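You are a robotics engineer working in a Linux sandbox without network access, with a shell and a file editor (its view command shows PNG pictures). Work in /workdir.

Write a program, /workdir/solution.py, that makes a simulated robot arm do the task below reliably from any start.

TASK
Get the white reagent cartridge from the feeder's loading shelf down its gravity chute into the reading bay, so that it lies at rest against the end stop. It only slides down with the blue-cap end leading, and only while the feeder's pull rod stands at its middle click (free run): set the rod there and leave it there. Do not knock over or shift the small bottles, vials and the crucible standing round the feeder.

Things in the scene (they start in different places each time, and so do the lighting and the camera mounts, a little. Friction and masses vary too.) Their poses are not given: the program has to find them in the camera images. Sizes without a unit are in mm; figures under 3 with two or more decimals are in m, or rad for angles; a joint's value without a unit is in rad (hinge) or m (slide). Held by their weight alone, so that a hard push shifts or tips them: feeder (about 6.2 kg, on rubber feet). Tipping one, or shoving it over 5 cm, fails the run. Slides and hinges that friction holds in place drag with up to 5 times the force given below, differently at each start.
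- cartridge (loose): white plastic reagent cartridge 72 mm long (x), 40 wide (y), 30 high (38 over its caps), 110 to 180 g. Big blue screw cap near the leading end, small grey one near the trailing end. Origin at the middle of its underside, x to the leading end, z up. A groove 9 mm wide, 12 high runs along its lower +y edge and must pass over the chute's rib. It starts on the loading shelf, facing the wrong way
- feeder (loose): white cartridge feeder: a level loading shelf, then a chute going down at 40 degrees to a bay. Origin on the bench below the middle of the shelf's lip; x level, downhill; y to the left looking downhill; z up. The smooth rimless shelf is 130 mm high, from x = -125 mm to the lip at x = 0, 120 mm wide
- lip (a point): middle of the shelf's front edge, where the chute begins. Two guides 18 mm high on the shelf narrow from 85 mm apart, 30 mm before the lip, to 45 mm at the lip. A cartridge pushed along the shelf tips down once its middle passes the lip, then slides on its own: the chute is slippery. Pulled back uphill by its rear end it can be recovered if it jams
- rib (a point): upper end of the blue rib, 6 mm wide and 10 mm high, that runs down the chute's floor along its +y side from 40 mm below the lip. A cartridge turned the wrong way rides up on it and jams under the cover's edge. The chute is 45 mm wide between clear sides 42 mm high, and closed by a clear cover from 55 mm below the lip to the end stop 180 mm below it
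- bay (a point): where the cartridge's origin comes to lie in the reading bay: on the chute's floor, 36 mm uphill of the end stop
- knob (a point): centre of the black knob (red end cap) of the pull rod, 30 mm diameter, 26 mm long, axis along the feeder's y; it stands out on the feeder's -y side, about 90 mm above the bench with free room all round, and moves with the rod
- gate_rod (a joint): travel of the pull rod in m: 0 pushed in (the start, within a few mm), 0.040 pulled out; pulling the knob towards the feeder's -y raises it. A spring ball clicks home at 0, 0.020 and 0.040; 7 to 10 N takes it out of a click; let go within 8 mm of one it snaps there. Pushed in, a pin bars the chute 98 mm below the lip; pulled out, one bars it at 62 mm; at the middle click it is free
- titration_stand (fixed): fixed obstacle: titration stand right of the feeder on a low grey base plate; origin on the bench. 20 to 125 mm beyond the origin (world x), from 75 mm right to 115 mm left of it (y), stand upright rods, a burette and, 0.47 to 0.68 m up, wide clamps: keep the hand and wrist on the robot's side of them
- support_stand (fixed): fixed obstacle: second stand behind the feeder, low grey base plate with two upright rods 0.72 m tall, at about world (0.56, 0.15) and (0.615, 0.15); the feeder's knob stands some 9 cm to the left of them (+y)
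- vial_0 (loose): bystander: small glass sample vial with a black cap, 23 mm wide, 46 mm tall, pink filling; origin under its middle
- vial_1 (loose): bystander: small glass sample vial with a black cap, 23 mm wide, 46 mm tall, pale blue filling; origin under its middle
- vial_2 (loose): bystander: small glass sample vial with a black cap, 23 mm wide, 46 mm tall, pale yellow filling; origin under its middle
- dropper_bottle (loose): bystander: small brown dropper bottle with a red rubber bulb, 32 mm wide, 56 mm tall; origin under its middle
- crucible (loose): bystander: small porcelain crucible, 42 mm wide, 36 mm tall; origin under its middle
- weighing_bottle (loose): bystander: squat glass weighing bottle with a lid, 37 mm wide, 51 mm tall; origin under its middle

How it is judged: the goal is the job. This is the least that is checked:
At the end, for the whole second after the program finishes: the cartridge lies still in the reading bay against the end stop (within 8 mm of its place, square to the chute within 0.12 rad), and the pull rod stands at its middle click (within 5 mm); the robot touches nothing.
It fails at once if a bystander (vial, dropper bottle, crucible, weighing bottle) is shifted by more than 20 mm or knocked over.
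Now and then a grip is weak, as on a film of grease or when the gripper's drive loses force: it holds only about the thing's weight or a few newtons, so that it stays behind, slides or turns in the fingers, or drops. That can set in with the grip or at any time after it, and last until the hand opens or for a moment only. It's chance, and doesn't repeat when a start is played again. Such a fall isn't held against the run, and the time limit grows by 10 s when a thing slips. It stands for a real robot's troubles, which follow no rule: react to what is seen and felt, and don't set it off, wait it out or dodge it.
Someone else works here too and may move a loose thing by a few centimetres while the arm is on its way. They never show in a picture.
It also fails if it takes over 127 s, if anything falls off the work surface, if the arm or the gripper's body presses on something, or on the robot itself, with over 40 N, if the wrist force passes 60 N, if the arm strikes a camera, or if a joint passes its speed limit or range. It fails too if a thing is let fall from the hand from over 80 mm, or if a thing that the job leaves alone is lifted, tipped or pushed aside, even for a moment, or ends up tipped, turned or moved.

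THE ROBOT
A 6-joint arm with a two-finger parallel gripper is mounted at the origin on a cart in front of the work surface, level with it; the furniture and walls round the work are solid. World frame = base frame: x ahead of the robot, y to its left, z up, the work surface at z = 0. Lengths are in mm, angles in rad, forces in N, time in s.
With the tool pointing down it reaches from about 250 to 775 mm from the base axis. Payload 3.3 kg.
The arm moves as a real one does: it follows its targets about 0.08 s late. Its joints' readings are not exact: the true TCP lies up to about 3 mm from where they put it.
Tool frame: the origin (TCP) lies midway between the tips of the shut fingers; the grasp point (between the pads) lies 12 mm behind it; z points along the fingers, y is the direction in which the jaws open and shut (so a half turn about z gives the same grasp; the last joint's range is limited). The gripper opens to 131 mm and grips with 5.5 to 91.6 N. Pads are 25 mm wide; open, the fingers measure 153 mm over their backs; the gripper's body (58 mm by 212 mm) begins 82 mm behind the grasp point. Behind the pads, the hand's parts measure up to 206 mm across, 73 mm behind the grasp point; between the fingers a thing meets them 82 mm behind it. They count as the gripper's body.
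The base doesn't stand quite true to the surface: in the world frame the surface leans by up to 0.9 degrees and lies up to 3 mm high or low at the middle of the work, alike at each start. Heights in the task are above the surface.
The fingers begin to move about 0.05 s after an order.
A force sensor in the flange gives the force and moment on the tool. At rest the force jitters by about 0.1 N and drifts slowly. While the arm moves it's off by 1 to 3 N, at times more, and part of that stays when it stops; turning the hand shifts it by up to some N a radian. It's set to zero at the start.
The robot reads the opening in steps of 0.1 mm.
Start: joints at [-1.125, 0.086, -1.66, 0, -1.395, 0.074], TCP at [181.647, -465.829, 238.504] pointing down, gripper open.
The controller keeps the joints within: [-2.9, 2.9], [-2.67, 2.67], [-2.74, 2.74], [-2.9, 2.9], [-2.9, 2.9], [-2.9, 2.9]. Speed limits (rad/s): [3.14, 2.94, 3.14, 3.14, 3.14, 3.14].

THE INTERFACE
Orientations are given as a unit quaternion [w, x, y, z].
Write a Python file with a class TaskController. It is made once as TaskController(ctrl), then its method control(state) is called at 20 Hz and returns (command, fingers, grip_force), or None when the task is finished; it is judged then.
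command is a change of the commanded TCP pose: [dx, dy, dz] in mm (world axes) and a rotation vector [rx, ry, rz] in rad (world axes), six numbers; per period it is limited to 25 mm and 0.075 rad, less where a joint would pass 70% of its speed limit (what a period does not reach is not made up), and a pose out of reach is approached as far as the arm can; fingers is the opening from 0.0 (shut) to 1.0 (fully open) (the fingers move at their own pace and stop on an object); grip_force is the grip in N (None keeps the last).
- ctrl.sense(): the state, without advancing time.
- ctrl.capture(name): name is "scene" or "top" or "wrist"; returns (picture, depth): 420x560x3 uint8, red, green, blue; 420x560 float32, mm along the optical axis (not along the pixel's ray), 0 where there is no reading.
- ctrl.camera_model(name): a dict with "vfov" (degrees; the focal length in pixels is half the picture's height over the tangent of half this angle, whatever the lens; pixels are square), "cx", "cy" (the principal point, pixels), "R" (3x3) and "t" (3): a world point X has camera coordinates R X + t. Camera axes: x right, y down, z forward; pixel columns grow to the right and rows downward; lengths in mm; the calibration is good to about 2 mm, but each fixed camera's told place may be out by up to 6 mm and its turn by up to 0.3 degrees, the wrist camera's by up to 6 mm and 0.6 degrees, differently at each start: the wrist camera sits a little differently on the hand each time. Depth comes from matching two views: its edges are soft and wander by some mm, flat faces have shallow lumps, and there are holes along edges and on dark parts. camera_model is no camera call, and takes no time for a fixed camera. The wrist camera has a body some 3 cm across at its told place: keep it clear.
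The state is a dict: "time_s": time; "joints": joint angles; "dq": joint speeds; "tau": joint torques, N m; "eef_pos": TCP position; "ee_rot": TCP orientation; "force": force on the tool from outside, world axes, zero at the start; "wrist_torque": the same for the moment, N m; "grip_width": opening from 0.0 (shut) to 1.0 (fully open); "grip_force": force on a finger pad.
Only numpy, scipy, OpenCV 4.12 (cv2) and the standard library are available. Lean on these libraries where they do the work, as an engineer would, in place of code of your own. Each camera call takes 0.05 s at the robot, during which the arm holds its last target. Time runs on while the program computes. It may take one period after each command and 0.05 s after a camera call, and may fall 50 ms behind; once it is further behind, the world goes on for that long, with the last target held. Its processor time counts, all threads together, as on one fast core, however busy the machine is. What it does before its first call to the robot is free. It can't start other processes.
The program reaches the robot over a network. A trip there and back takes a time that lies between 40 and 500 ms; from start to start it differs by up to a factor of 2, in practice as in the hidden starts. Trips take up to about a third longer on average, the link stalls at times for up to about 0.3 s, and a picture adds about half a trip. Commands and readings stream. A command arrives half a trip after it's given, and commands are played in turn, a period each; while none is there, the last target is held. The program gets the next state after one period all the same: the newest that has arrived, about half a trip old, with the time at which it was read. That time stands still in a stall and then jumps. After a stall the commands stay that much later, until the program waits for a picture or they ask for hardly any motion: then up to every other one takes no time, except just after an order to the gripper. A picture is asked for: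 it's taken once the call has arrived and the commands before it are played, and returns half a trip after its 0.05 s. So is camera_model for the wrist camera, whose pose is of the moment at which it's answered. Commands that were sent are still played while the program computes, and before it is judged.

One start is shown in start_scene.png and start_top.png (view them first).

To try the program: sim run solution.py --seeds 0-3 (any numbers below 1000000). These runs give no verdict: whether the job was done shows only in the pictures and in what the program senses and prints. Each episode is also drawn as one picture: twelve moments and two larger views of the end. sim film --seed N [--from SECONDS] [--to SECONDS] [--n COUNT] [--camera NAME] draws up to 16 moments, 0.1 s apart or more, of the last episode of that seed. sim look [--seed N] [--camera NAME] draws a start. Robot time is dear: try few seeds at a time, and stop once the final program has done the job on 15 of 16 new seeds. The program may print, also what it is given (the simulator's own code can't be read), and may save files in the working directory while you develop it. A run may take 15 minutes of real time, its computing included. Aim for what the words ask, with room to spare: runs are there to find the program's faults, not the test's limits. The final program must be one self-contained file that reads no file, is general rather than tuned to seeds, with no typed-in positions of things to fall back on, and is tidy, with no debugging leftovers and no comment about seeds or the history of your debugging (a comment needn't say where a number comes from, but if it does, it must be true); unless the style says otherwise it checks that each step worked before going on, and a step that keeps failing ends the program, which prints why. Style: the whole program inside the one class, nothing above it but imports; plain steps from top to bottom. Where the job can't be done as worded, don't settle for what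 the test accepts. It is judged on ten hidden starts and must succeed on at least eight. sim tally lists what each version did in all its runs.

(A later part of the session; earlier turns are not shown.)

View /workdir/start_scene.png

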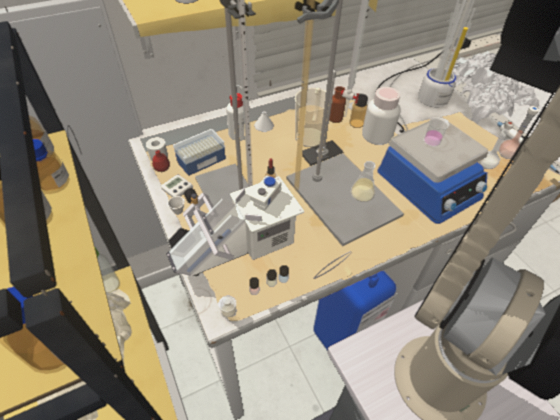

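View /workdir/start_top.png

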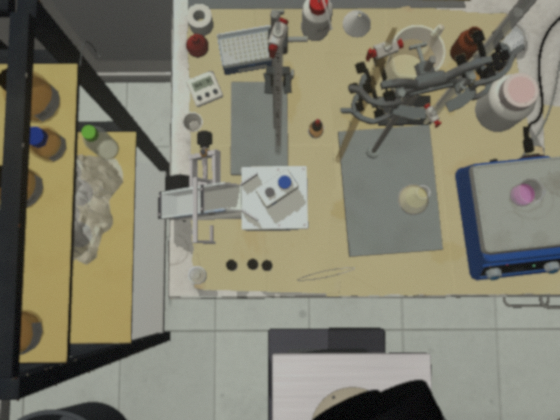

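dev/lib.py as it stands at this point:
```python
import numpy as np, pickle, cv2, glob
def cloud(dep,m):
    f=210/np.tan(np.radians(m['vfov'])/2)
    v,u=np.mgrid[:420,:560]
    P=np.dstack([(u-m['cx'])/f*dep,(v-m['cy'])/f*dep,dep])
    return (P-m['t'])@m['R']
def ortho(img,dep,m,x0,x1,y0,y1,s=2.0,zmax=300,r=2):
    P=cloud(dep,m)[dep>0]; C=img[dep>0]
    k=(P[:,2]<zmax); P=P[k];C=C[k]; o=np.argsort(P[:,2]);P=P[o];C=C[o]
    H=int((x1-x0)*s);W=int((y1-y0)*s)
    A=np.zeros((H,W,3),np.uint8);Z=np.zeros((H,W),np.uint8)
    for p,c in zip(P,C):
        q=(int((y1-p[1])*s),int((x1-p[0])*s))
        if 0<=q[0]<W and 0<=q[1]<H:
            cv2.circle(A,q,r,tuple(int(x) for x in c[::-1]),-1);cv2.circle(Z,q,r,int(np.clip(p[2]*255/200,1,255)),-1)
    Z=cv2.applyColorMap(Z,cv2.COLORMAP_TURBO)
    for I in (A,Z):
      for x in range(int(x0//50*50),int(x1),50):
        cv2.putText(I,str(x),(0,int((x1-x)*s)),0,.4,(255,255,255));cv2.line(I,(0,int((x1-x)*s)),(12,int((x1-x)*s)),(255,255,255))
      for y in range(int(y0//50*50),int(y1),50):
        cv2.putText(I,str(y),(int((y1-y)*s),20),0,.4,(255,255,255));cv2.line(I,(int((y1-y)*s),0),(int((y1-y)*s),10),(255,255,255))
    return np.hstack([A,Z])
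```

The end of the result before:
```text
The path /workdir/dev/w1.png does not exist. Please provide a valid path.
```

```bash
cd /workdir; sim film --seed 1 --from 18.5 --to 20.1 --n 4 --camera top;  sim film --seed 1 --from 18.5 --to 20.1 --n 4 --camera scene; ls pics
cd dev; cat > kin.py <<'E'
from lib import *
from scipy.spatial.transform import Rotation as Rot
d=pickle.load(open(sorted(glob.glob('q_*'))[0],'rb'))
Q=np.array([s['joints'] for s,_ in d['log']]);P=np.array([s['eef_pos'] for s,_ in d['log']]);O=Rot.from_quat([s['ee_rot'] for s,_ in d['log']],scalar_first=True)
def frames(q):
    R=np.eye(3);F=[]
    for ax,a in zip('zyyzyz',q*np.array([1,1,-1,1,-1,1])):
        R=R@Rot.from_euler(ax,a).as_matrix();F.append(R)
    return F
F=[frames(q) for q in Q]
for i in (0,150,-1): print((F[i][-1].T@O[i].as_matrix()).round(3))
A=np.vstack([np.hstack([np.array([[0],[0],[1.]]),f[0][:,:2],f[1][:,[2]],f[2][:,[0,2]],f[3][:,[1]],f[4][:,[2]]]) for f in F]);x,r,rk,sv=np.linalg.lstsq(A,P.ravel(),rcond=None);print(x.round(1),np.abs(A@x-P.ravel()).max(),sv)
E
python3 kin.py
```

View /workdir/pics/film_8_1.png

```text
picture: /workdir/pics/part_0_1.png
picture: /workdir/pics/part_1_1.png
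film_6_0.png
film_6_1.png
film_8_0.png
film_8_1.png
look_1.png
part_0_1.png
part_1_1.png
[[-1. -0.  0.]
 [ 0. -1.  0.]
 [-0.  0.  1.]]
[[-1. -0.  0.]
 [ 0. -1.  0.]
 [ 0.  0.  1.]]
[[-1. -0.  0.]
 [ 0. -1. -0.]
 [ 0. -0.  1.]]
[279.    0.   13.5 391.8   0.  472.2 -50.4 348.3] 5.115907697472721e-13 [34.74541627 24.7360385  24.63034456  3.18007829  1.41159187  1.23180849
  0.57831515  0.52276606]
```

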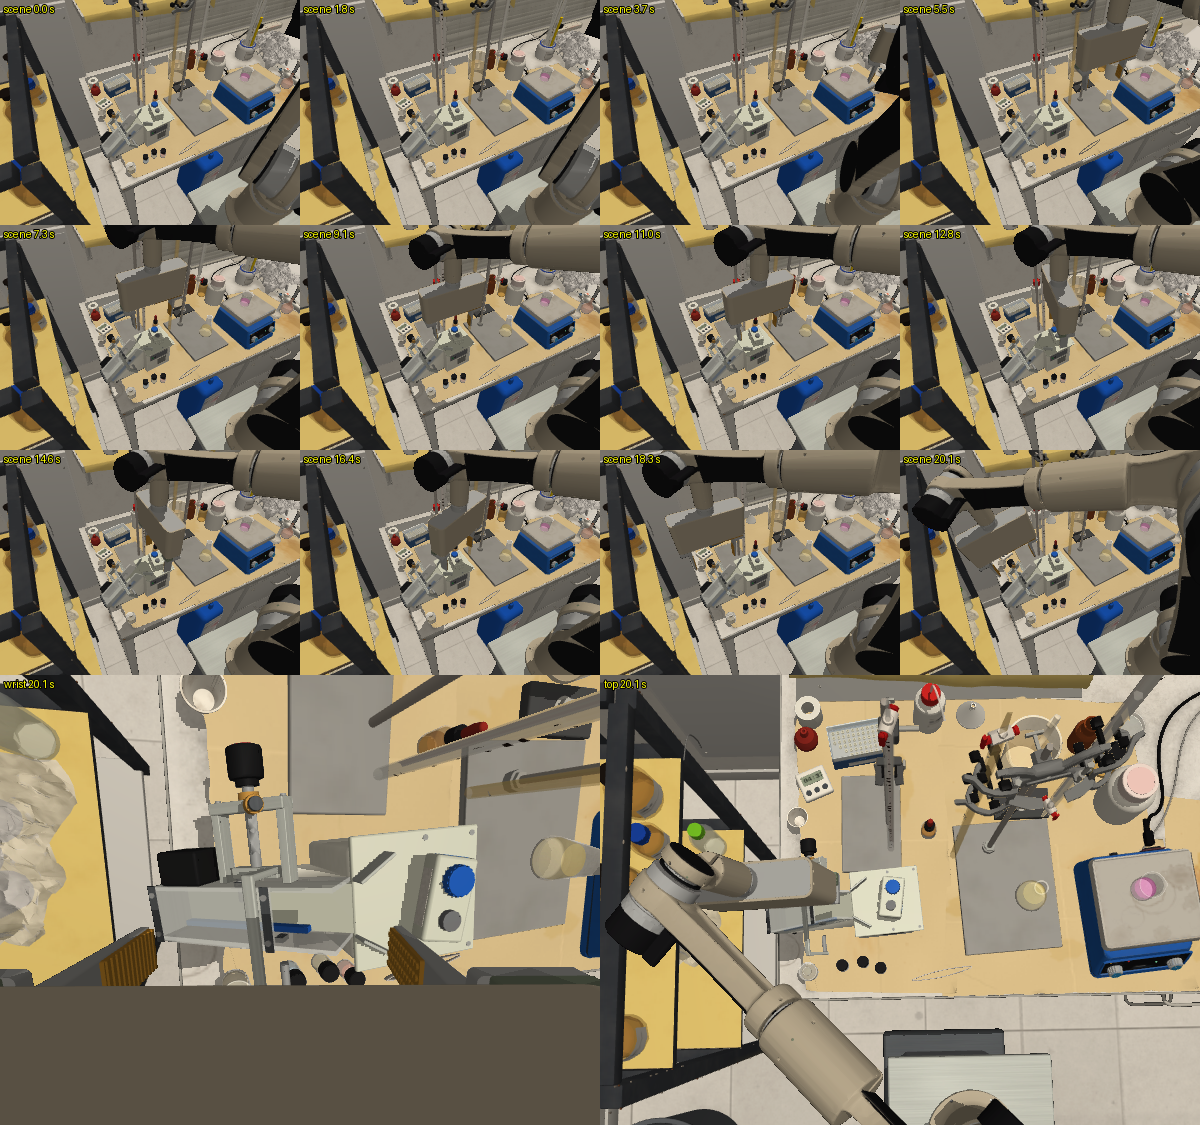

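View /workdir/pics/part_0_1.png

View /workdir/pics/part_1_1.png

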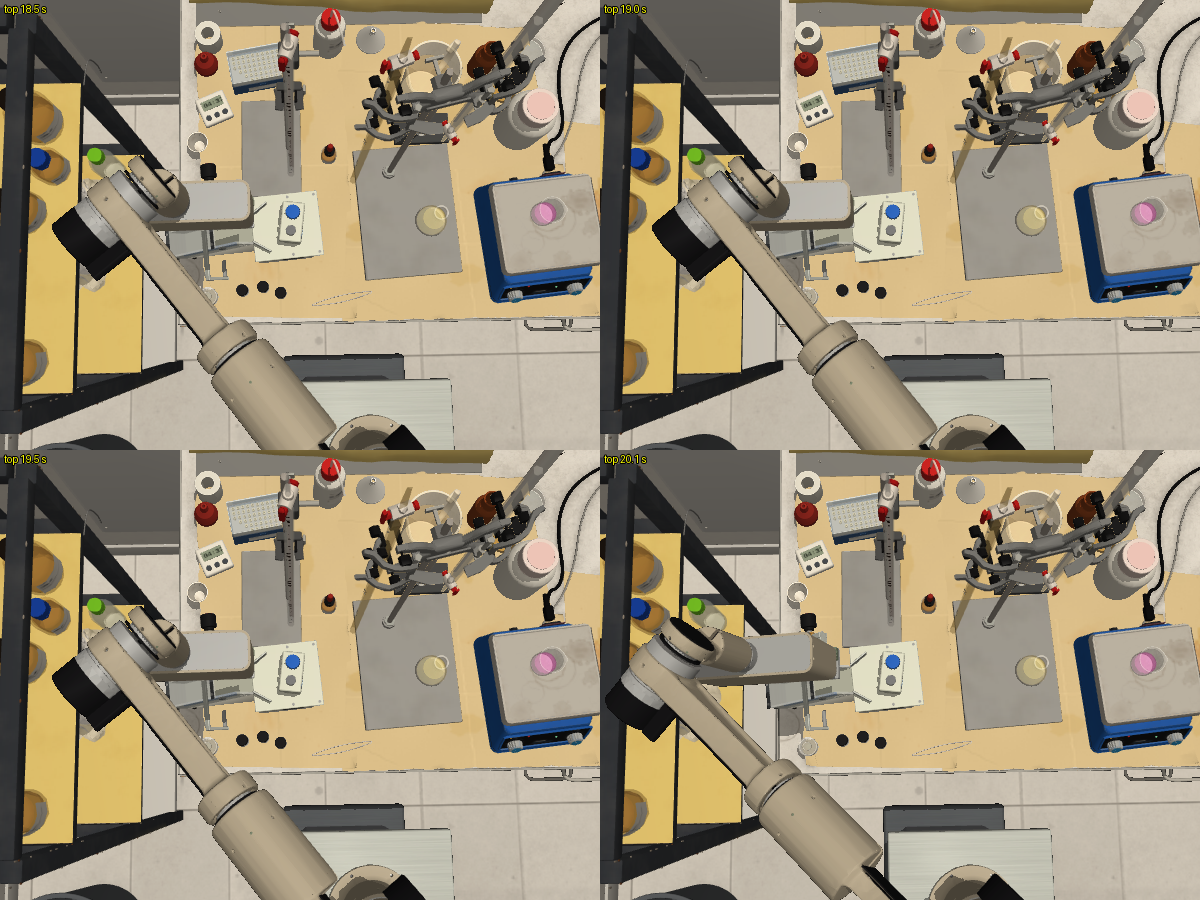

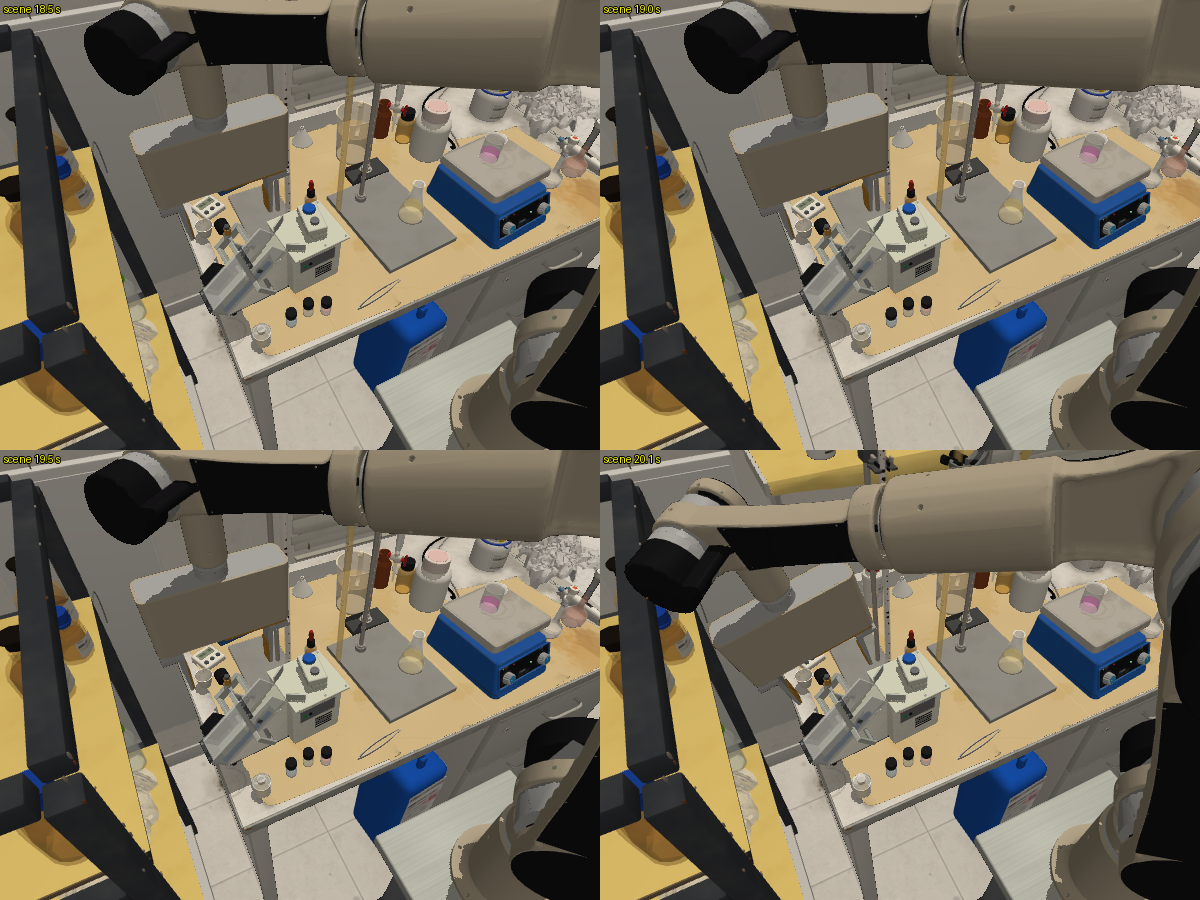

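```bash
cd /workdir; for s in $(seq 4 27); do sim look --seed $s --camera top >/dev/null; done; ls pics | head -50; cd dev; cat > v4.py <<'E'
from lib import *
T=[cv2.imread(sorted(glob.glob('../pics/look_%d.png'%s)+glob.glob('../pics/look_%d_*.png'%s))[0])[70:300,140:350] for s in range(4,28)]
cv2.imwrite('t.png',cv2.resize(np.vstack([np.hstack(T[i:i+6]) for i in range(0,24,6)]),None,fx=1.4,fy=1.4))
A=np.zeros((700,1500,3),np.uint8)
def pts(D,m,th):
    g=cv2.dilate(D,np.ones((3,3)))-cv2.erode(D,np.ones((3,3)))
    return cloud(D,m)[(D>0)&(g<th)]
def dot(u,v,c):
    k=(u>=0)&(u<1500)&(v>=0)&(v<700);A[v[k].astype(int),u[k].astype(int)]=c
for f in sorted(glob.glob('p_*')):
  d=pickle.load(open(f,'rb'))
  for n,c in (('top',(0,255,0)),('scene',(0,160,255))):
    P=pts(d[n][0][1],d[n][1],15)
    Q=P[(P[:,0]>300)&(P[:,0]<640)&(P[:,1]>0)];dot(700-Q[:,1],700-Q[:,2],c)
    Q=P[(P[:,2]>190)&(P[:,2]<400)&(P[:,0]<660)&(P[:,1]>0)&(P[:,1]<200)];dot(1500-Q[:,1]*4,(660-Q[:,0])*4,c)
    for cx,cy in((560,145),(615,145),(545,20)):
        k=np.hypot(Q[:,0]-cx,Q[:,1]-cy)<25; print(n,k.sum(),np.median(Q[k],0).round(0) if k.any() else '',end=' | ')
    print()
d=pickle.load(open(sorted(glob.glob('q_*'))[0],'rb'))
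for n in 'abcde':
    P=pts(d[n][0][1],d[n][1],15)
    Q=P[(P[:,2]>190)&(P[:,2]<400)&(P[:,0]<660)&(P[:,1]>0)&(P[:,1]<200)];dot(1500-Q[:,1]*4,(660-Q[:,0])*4,(255,255,255))
    for cx,cy in((560,145),(615,145),(545,20)):
        k=np.hypot(Q[:,0]-cx,Q[:,1]-cy)<25; print(n,k.sum(),np.percentile(Q[k][:,:2],[2,50,98],axis=0).round(0).tolist() if k.any() else '',end=' | ')
    print()
for v in range(0,700,100):
    cv2.putText(A,str(v),(0,700-v),0,.5,(255,255,255));cv2.putText(A,str(v),(700-v,15),0,.5,(255,255,255));cv2.line(A,(700-v,0),(700-v,700),(70,70,70));cv2.line(A,(0,700-v),(700,700-v),(70,70,70))
cv2.imwrite('o.png',A)
E
python3 v4.py
```

View /workdir/dev/t.png

View /workdir/dev/o.png

```text
film_6_0.png
film_6_1.png
film_8_0.png
film_8_1.png
look_1.png
look_10.png
look_11.png
look_12.png
look_13.png
look_14.png
look_15.png
look_16.png
look_17.png
look_18.png
look_19.png
look_2.png
look_20.png
look_21.png
look_22.png
look_23.png
look_24.png
look_25.png
look_3.png
look_4.png
look_5.png
look_6.png
look_7.png
look_8.png
look_9.png
part_0_1.png
part_1_1.png
Traceback (most recent call last):
  File "/workdir/dev/v4.py", line 2, in <module>
    T=[cv2.imread(sorted(glob.glob('../pics/look_%d.png'%s)+glob.glob('../pics/look_%d_*.png'%s))[0])[70:300,140:350] for s in range(4,28)]
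                  ~~~~~~~~~~~~~~~~~~~~~~~~~~~~~~~~~~~~~~~~~~~~~~~~~~~~~~~~~~~~~~~~~~~~~~~~~~~~~~~^^^
IndexError: list index out of range
```

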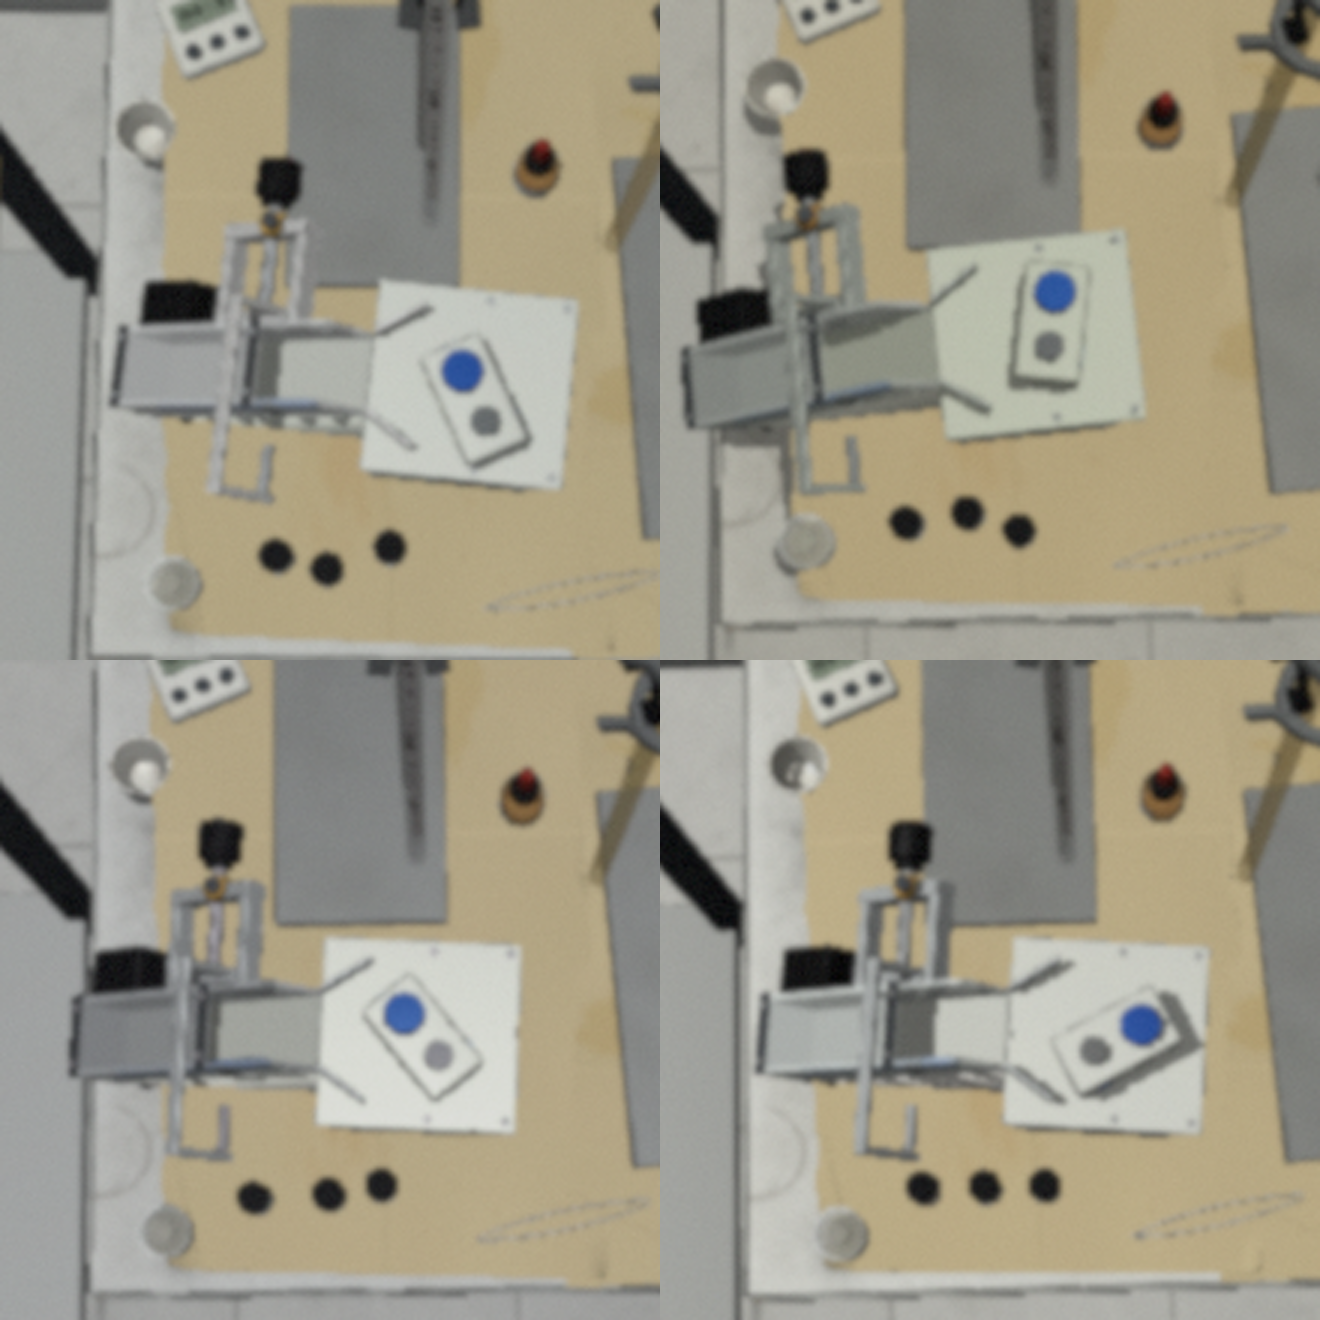

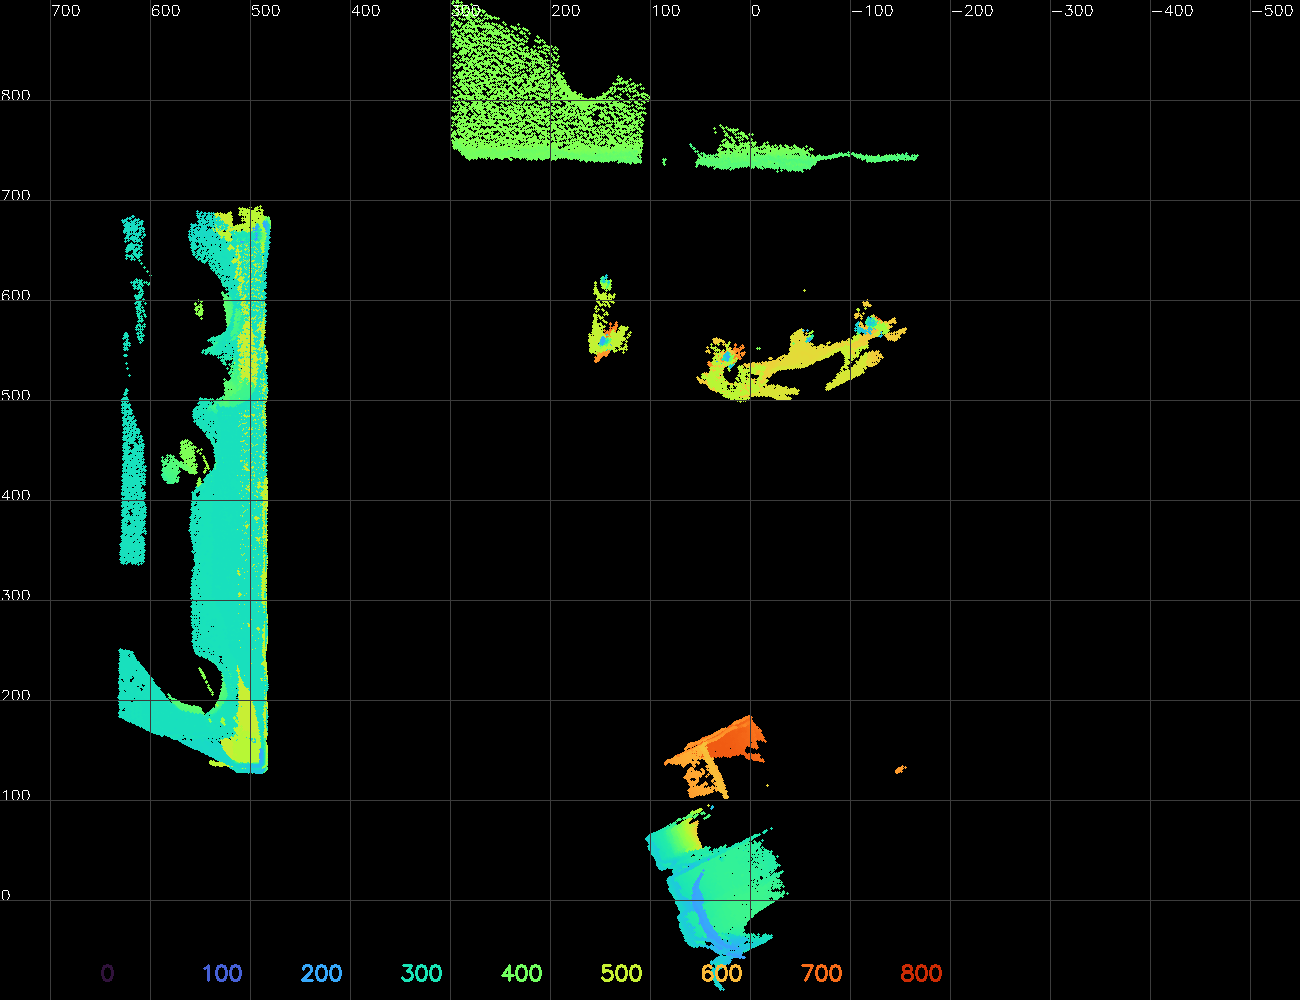

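```bash
cd /workdir/dev; sed -i 's/range(4,28)/range(2,26)/' v4.py; python3 v4.py
```

View /workdir/dev/t.png

View /workdir/dev/o.png

```text
top 0  | top 0  | top 0  | 
scene 39 [554. 140. 360.] | scene 0  | scene 71 [538.  19. 333.] | 
top 0  | top 0  | top 0  | 
scene 40 [559. 146. 321.] | scene 3 [618. 144. 396.] | scene 33 [543.  23. 335.] | 
top 0  | top 0  | top 0  | 
scene 39 [557. 146. 366.] | scene 0  | scene 56 [542.  25. 340.] | 
top 1 [559. 143. 357.] | top 0  | top 0  | 
scene 51 [556. 149. 329.] | scene 0  | scene 62 [537.  27. 351.] | 
a 1374 [[548.0, 132.0], [549.0, 136.0], [553.0, 141.0]] | a 0  | a 4492 [[530.0, 15.0], [535.0, 21.0], [541.0, 23.0]] | 
b 1008 [[547.0, 132.0], [549.0, 136.0], [553.0, 142.0]] | b 0  | b 3738 [[530.0, 16.0], [534.0, 21.0], [541.0, 23.0]] | 
c 981 [[553.0, 134.0], [555.0, 140.0], [559.0, 143.0]] | c 0  | c 0  | 
d 2532 [[547.0, 138.0], [551.0, 143.0], [557.0, 145.0]] | d 0  | d 0  | 
e 1507 [[551.0, 141.0], [557.0, 145.0], [561.0, 147.0]] | e 1444 [[607.0, 145.0], [611.0, 147.0], [615.0, 149.0]] | e 0  |
```

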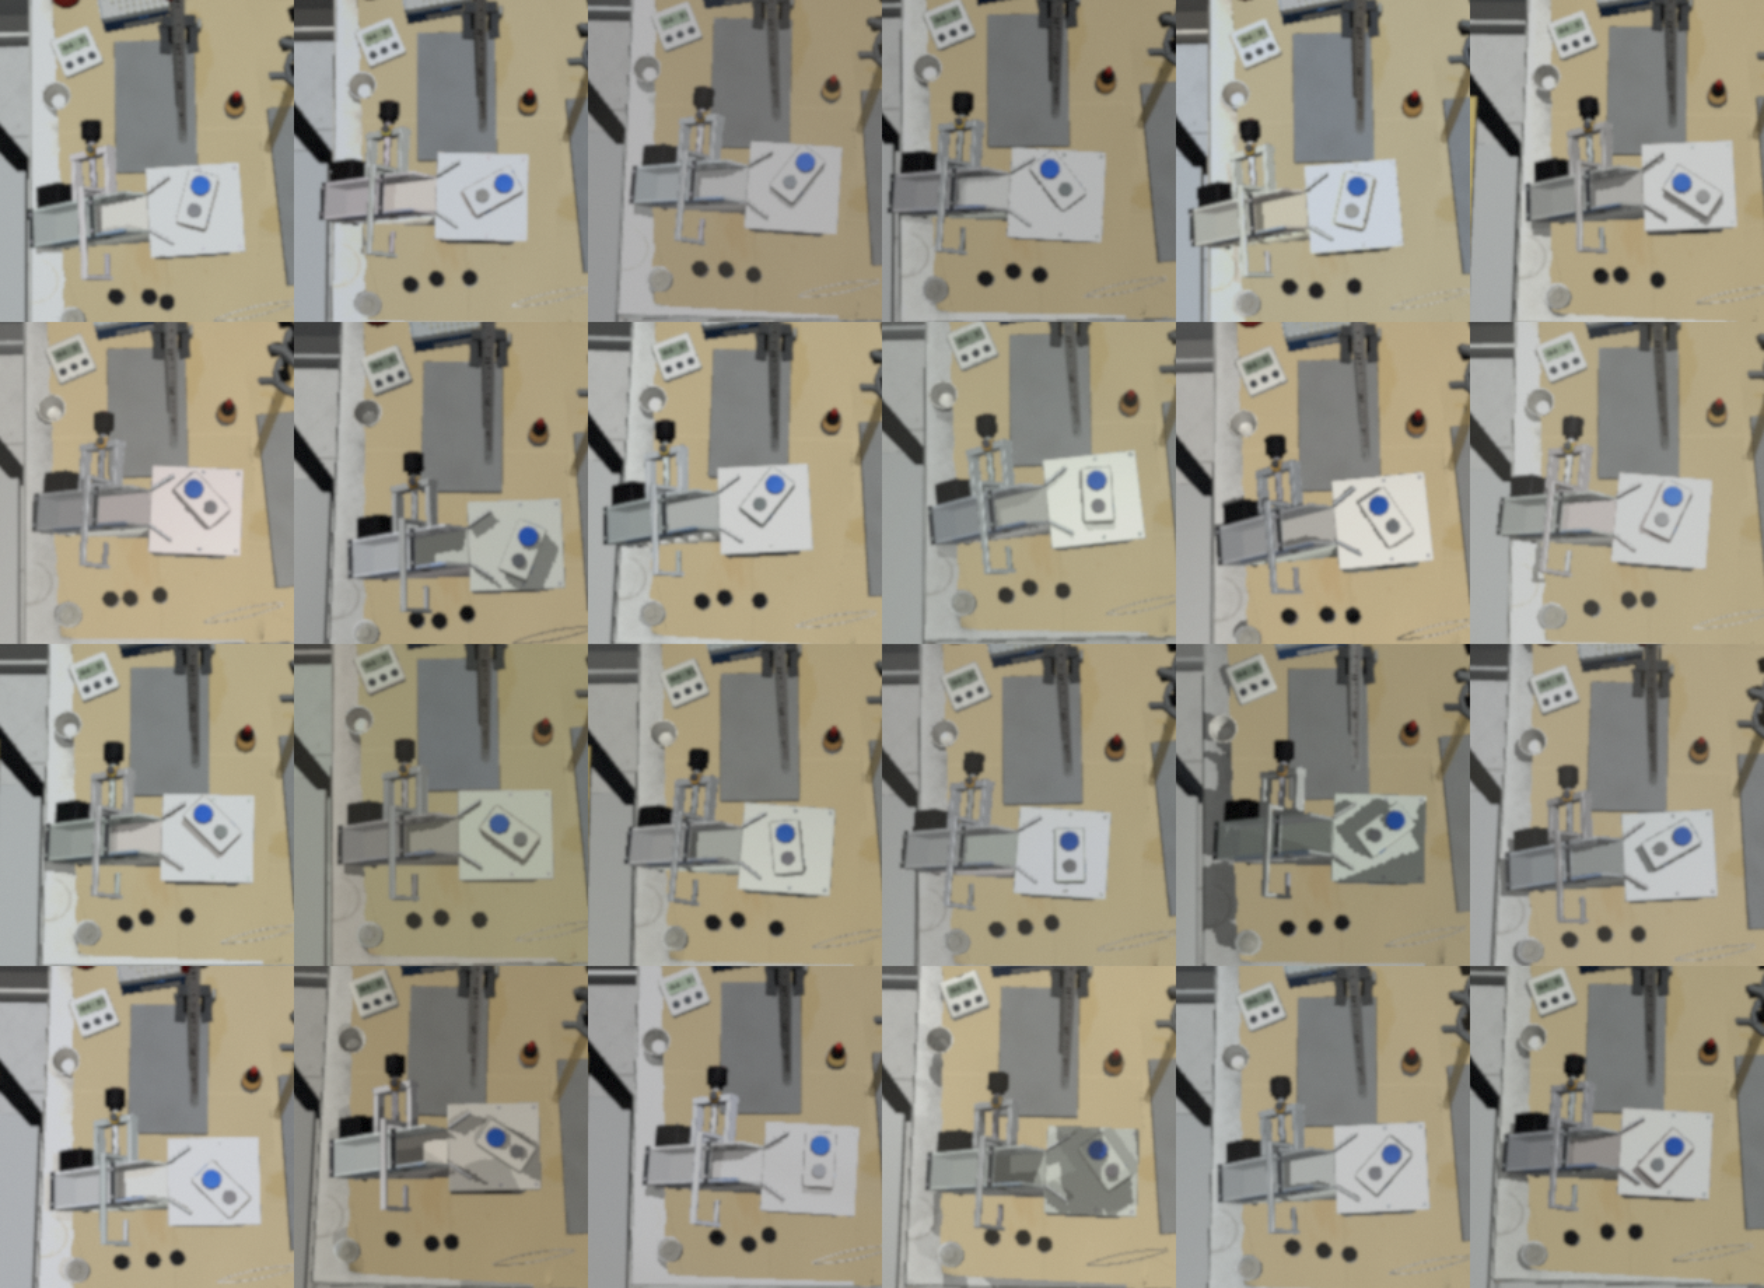

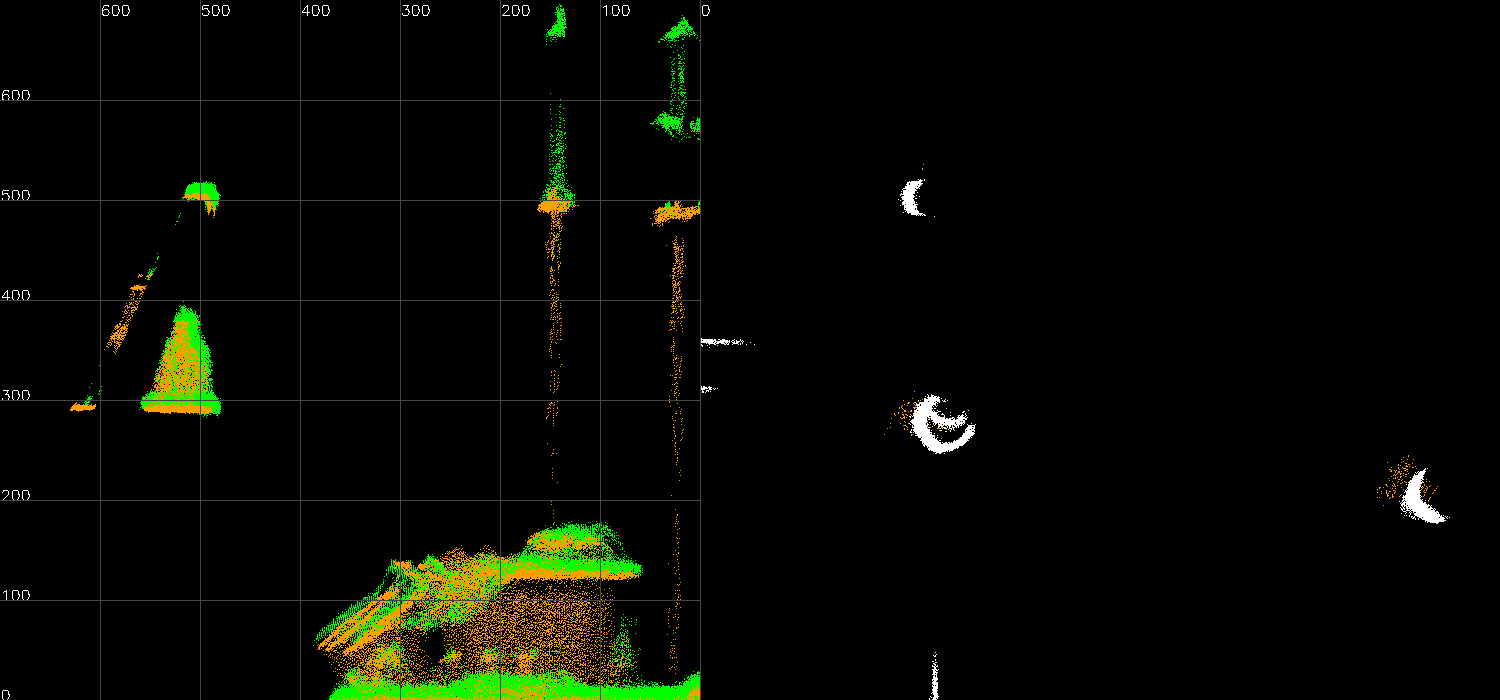

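```bash
cd /workdir/dev; cat > cal.py <<'E'
from lib import *
from scipy.spatial.transform import Rotation as Rot
S=[]
for f in sorted(glob.glob('p_*')):
    d=pickle.load(open(f,'rb'));S.append((d['wrist'][0],d['wrist'][1],d['state']))
d=pickle.load(open(sorted(glob.glob('q_*'))[0],'rb'))
S+=[d[k] for k in 'abcde']
out=[]
for (I,D),m,st in S:
    T=Rot.from_quat(st['ee_rot'],scalar_first=True).as_matrix()
    Rc=T.T@m['R'].T; c=T.T@(-m['R'].T@m['t']-st['eef_pos'])
    P=(cloud(D,m)-st['eef_pos'])@T
    B=cv2.GaussianBlur(I.astype(np.float32),(0,0),.8)
    near=cv2.dilate(((D>0)&(P[...,2]<10)).astype(np.uint8),np.ones((9,9)))>0
    k=(B[...,0]>1.24*B[...,1])&near
    k=cv2.morphologyEx(k.astype(np.uint8),cv2.MORPH_OPEN,np.ones((3,3)))>0
    ray=(cloud(np.ones_like(D),m)+m['R'].T@m['t'])@T
    r=[]
    for s in(1,-1):
        kk=k&(ray[...,1]*s>0); y=np.median(P[kk&(D>0)][:,1])
        Q=c+ray[kk]*((y-c[1])/ray[kk][:,1])[:,None]
        r+=[y,*np.percentile(Q[:,0],[98]),*np.percentile(Q[:,2],[2,98])]
    print(np.round(r,1), c.round(1), Rot.from_matrix(Rc).as_euler('xyz',degrees=True).round(2))
    J=I[...,::-1].copy();J[k]=(0,0,255);out.append(J[225:310,80:450])
cv2.imwrite('w.png',cv2.resize(np.vstack(out),None,fx=2,fy=2))
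for k in 'abcd':
    (I,D),m,st=d[k];P=cloud(D,m)
    s=(abs(P[...,2]-130)<8)&(np.hypot(P[...,0]-435,P[...,1]-120)<55);s=cv2.erode(s.astype(np.uint8),np.ones((7,7)))>0
    Q=P[s];co=np.linalg.lstsq(np.c_[Q[:,:2]-[435,120],np.ones(len(Q))],Q[:,2],rcond=None)[0]
    b=(I[...,2]>1.8*I[...,0].astype(float))&(abs(P[...,2]-168)<10)&(np.hypot(P[...,0]-435,P[...,1]-120)<55)
    print(k,co.round(3),Q[:,2].std(),np.median(P[b],0))
T=[np.hstack([d[k][0][0][:300,:,::-1],cv2.applyColorMap(np.clip(cloud(d[k][0][1],d[k][1])[:300,:,2]*1.4*(d[k][0][1][:300]>0),0,255).astype(np.uint8),cv2.COLORMAP_TURBO)]) for k in 'ade']
cv2.imwrite('o.png',cv2.resize(np.vstack(T),None,fx=1.6,fy=1.6))
E
python3 cal.py
```

View /workdir/dev/w.png

View /workdir/dev/o.png

```text
[ 69.    9.6 -55.1  -6.3 -63.2   8.7 -54.6  -6.5] [  65.4   12.9 -184.3] [-1.262e+01  1.000e-02  8.998e+01]
[ 62.9   9.5 -56.1  -8.1 -68.6  10.  -54.2  -5.3] [  65.4   12.9 -184.3] [-1.262e+01  1.000e-02  8.998e+01]
[ 67.2  12.9 -56.7  -8.1 -64.6  12.5 -55.4  -7.4] [  65.4   12.9 -184.3] [-1.262e+01  1.000e-02  8.998e+01]
[ 67.9   8.7 -53.9  -6.1 -63.6   8.6 -52.4  -3. ] [  65.3   12.9 -184.3] [-1.262e+01  1.000e-02  8.998e+01]
[ 69.2   9.7 -55.7  -6.4 -63.1   8.9 -55.2  -7.1] [  65.2   13.  -185.1] [-12.51   0.    89.98]
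[ 69.    9.5 -54.6  -5.4 -63.2   8.6 -54.   -5.7] [  65.5   12.9 -183.7] [-1.269e+01  4.000e-02  8.998e+01]
[ 68.9   9.8 -55.5  -6.  -63.2   8.9 -54.6  -6.1] [  65.4   12.9 -184.3] [-1.260e+01  1.000e-02  8.999e+01]
[ 69.2   9.5 -54.8  -5.6 -63.2   8.7 -54.5  -6.2] [  65.3   12.9 -184.3] [-1.262e+01  2.000e-02  8.998e+01]
[ 69.1   9.7 -55.5  -6.  -63.2   8.9 -55.2  -6.5] [  65.4   13.1 -185. ] [-1.255e+01 -4.000e-02  8.999e+01]
a [-7.00000e-03  2.00000e-02  1.30299e+02] 0.9807879940332503 [430.59487136 122.80900699 168.17260079]
b [-1.1000e-02  1.9000e-02  1.2871e+02] 0.9244211216313398 [430.20784096 122.06544602 166.63235485]
c [-1.7000e-02  1.1000e-02  1.2861e+02] 0.9350677449306418 [434.79868265 121.44025449 166.6244543 ]
d [-9.00000e-03  1.90000e-02  1.27766e+02] 0.943398025722868 [429.15455603 123.16919942 165.69186061]
```

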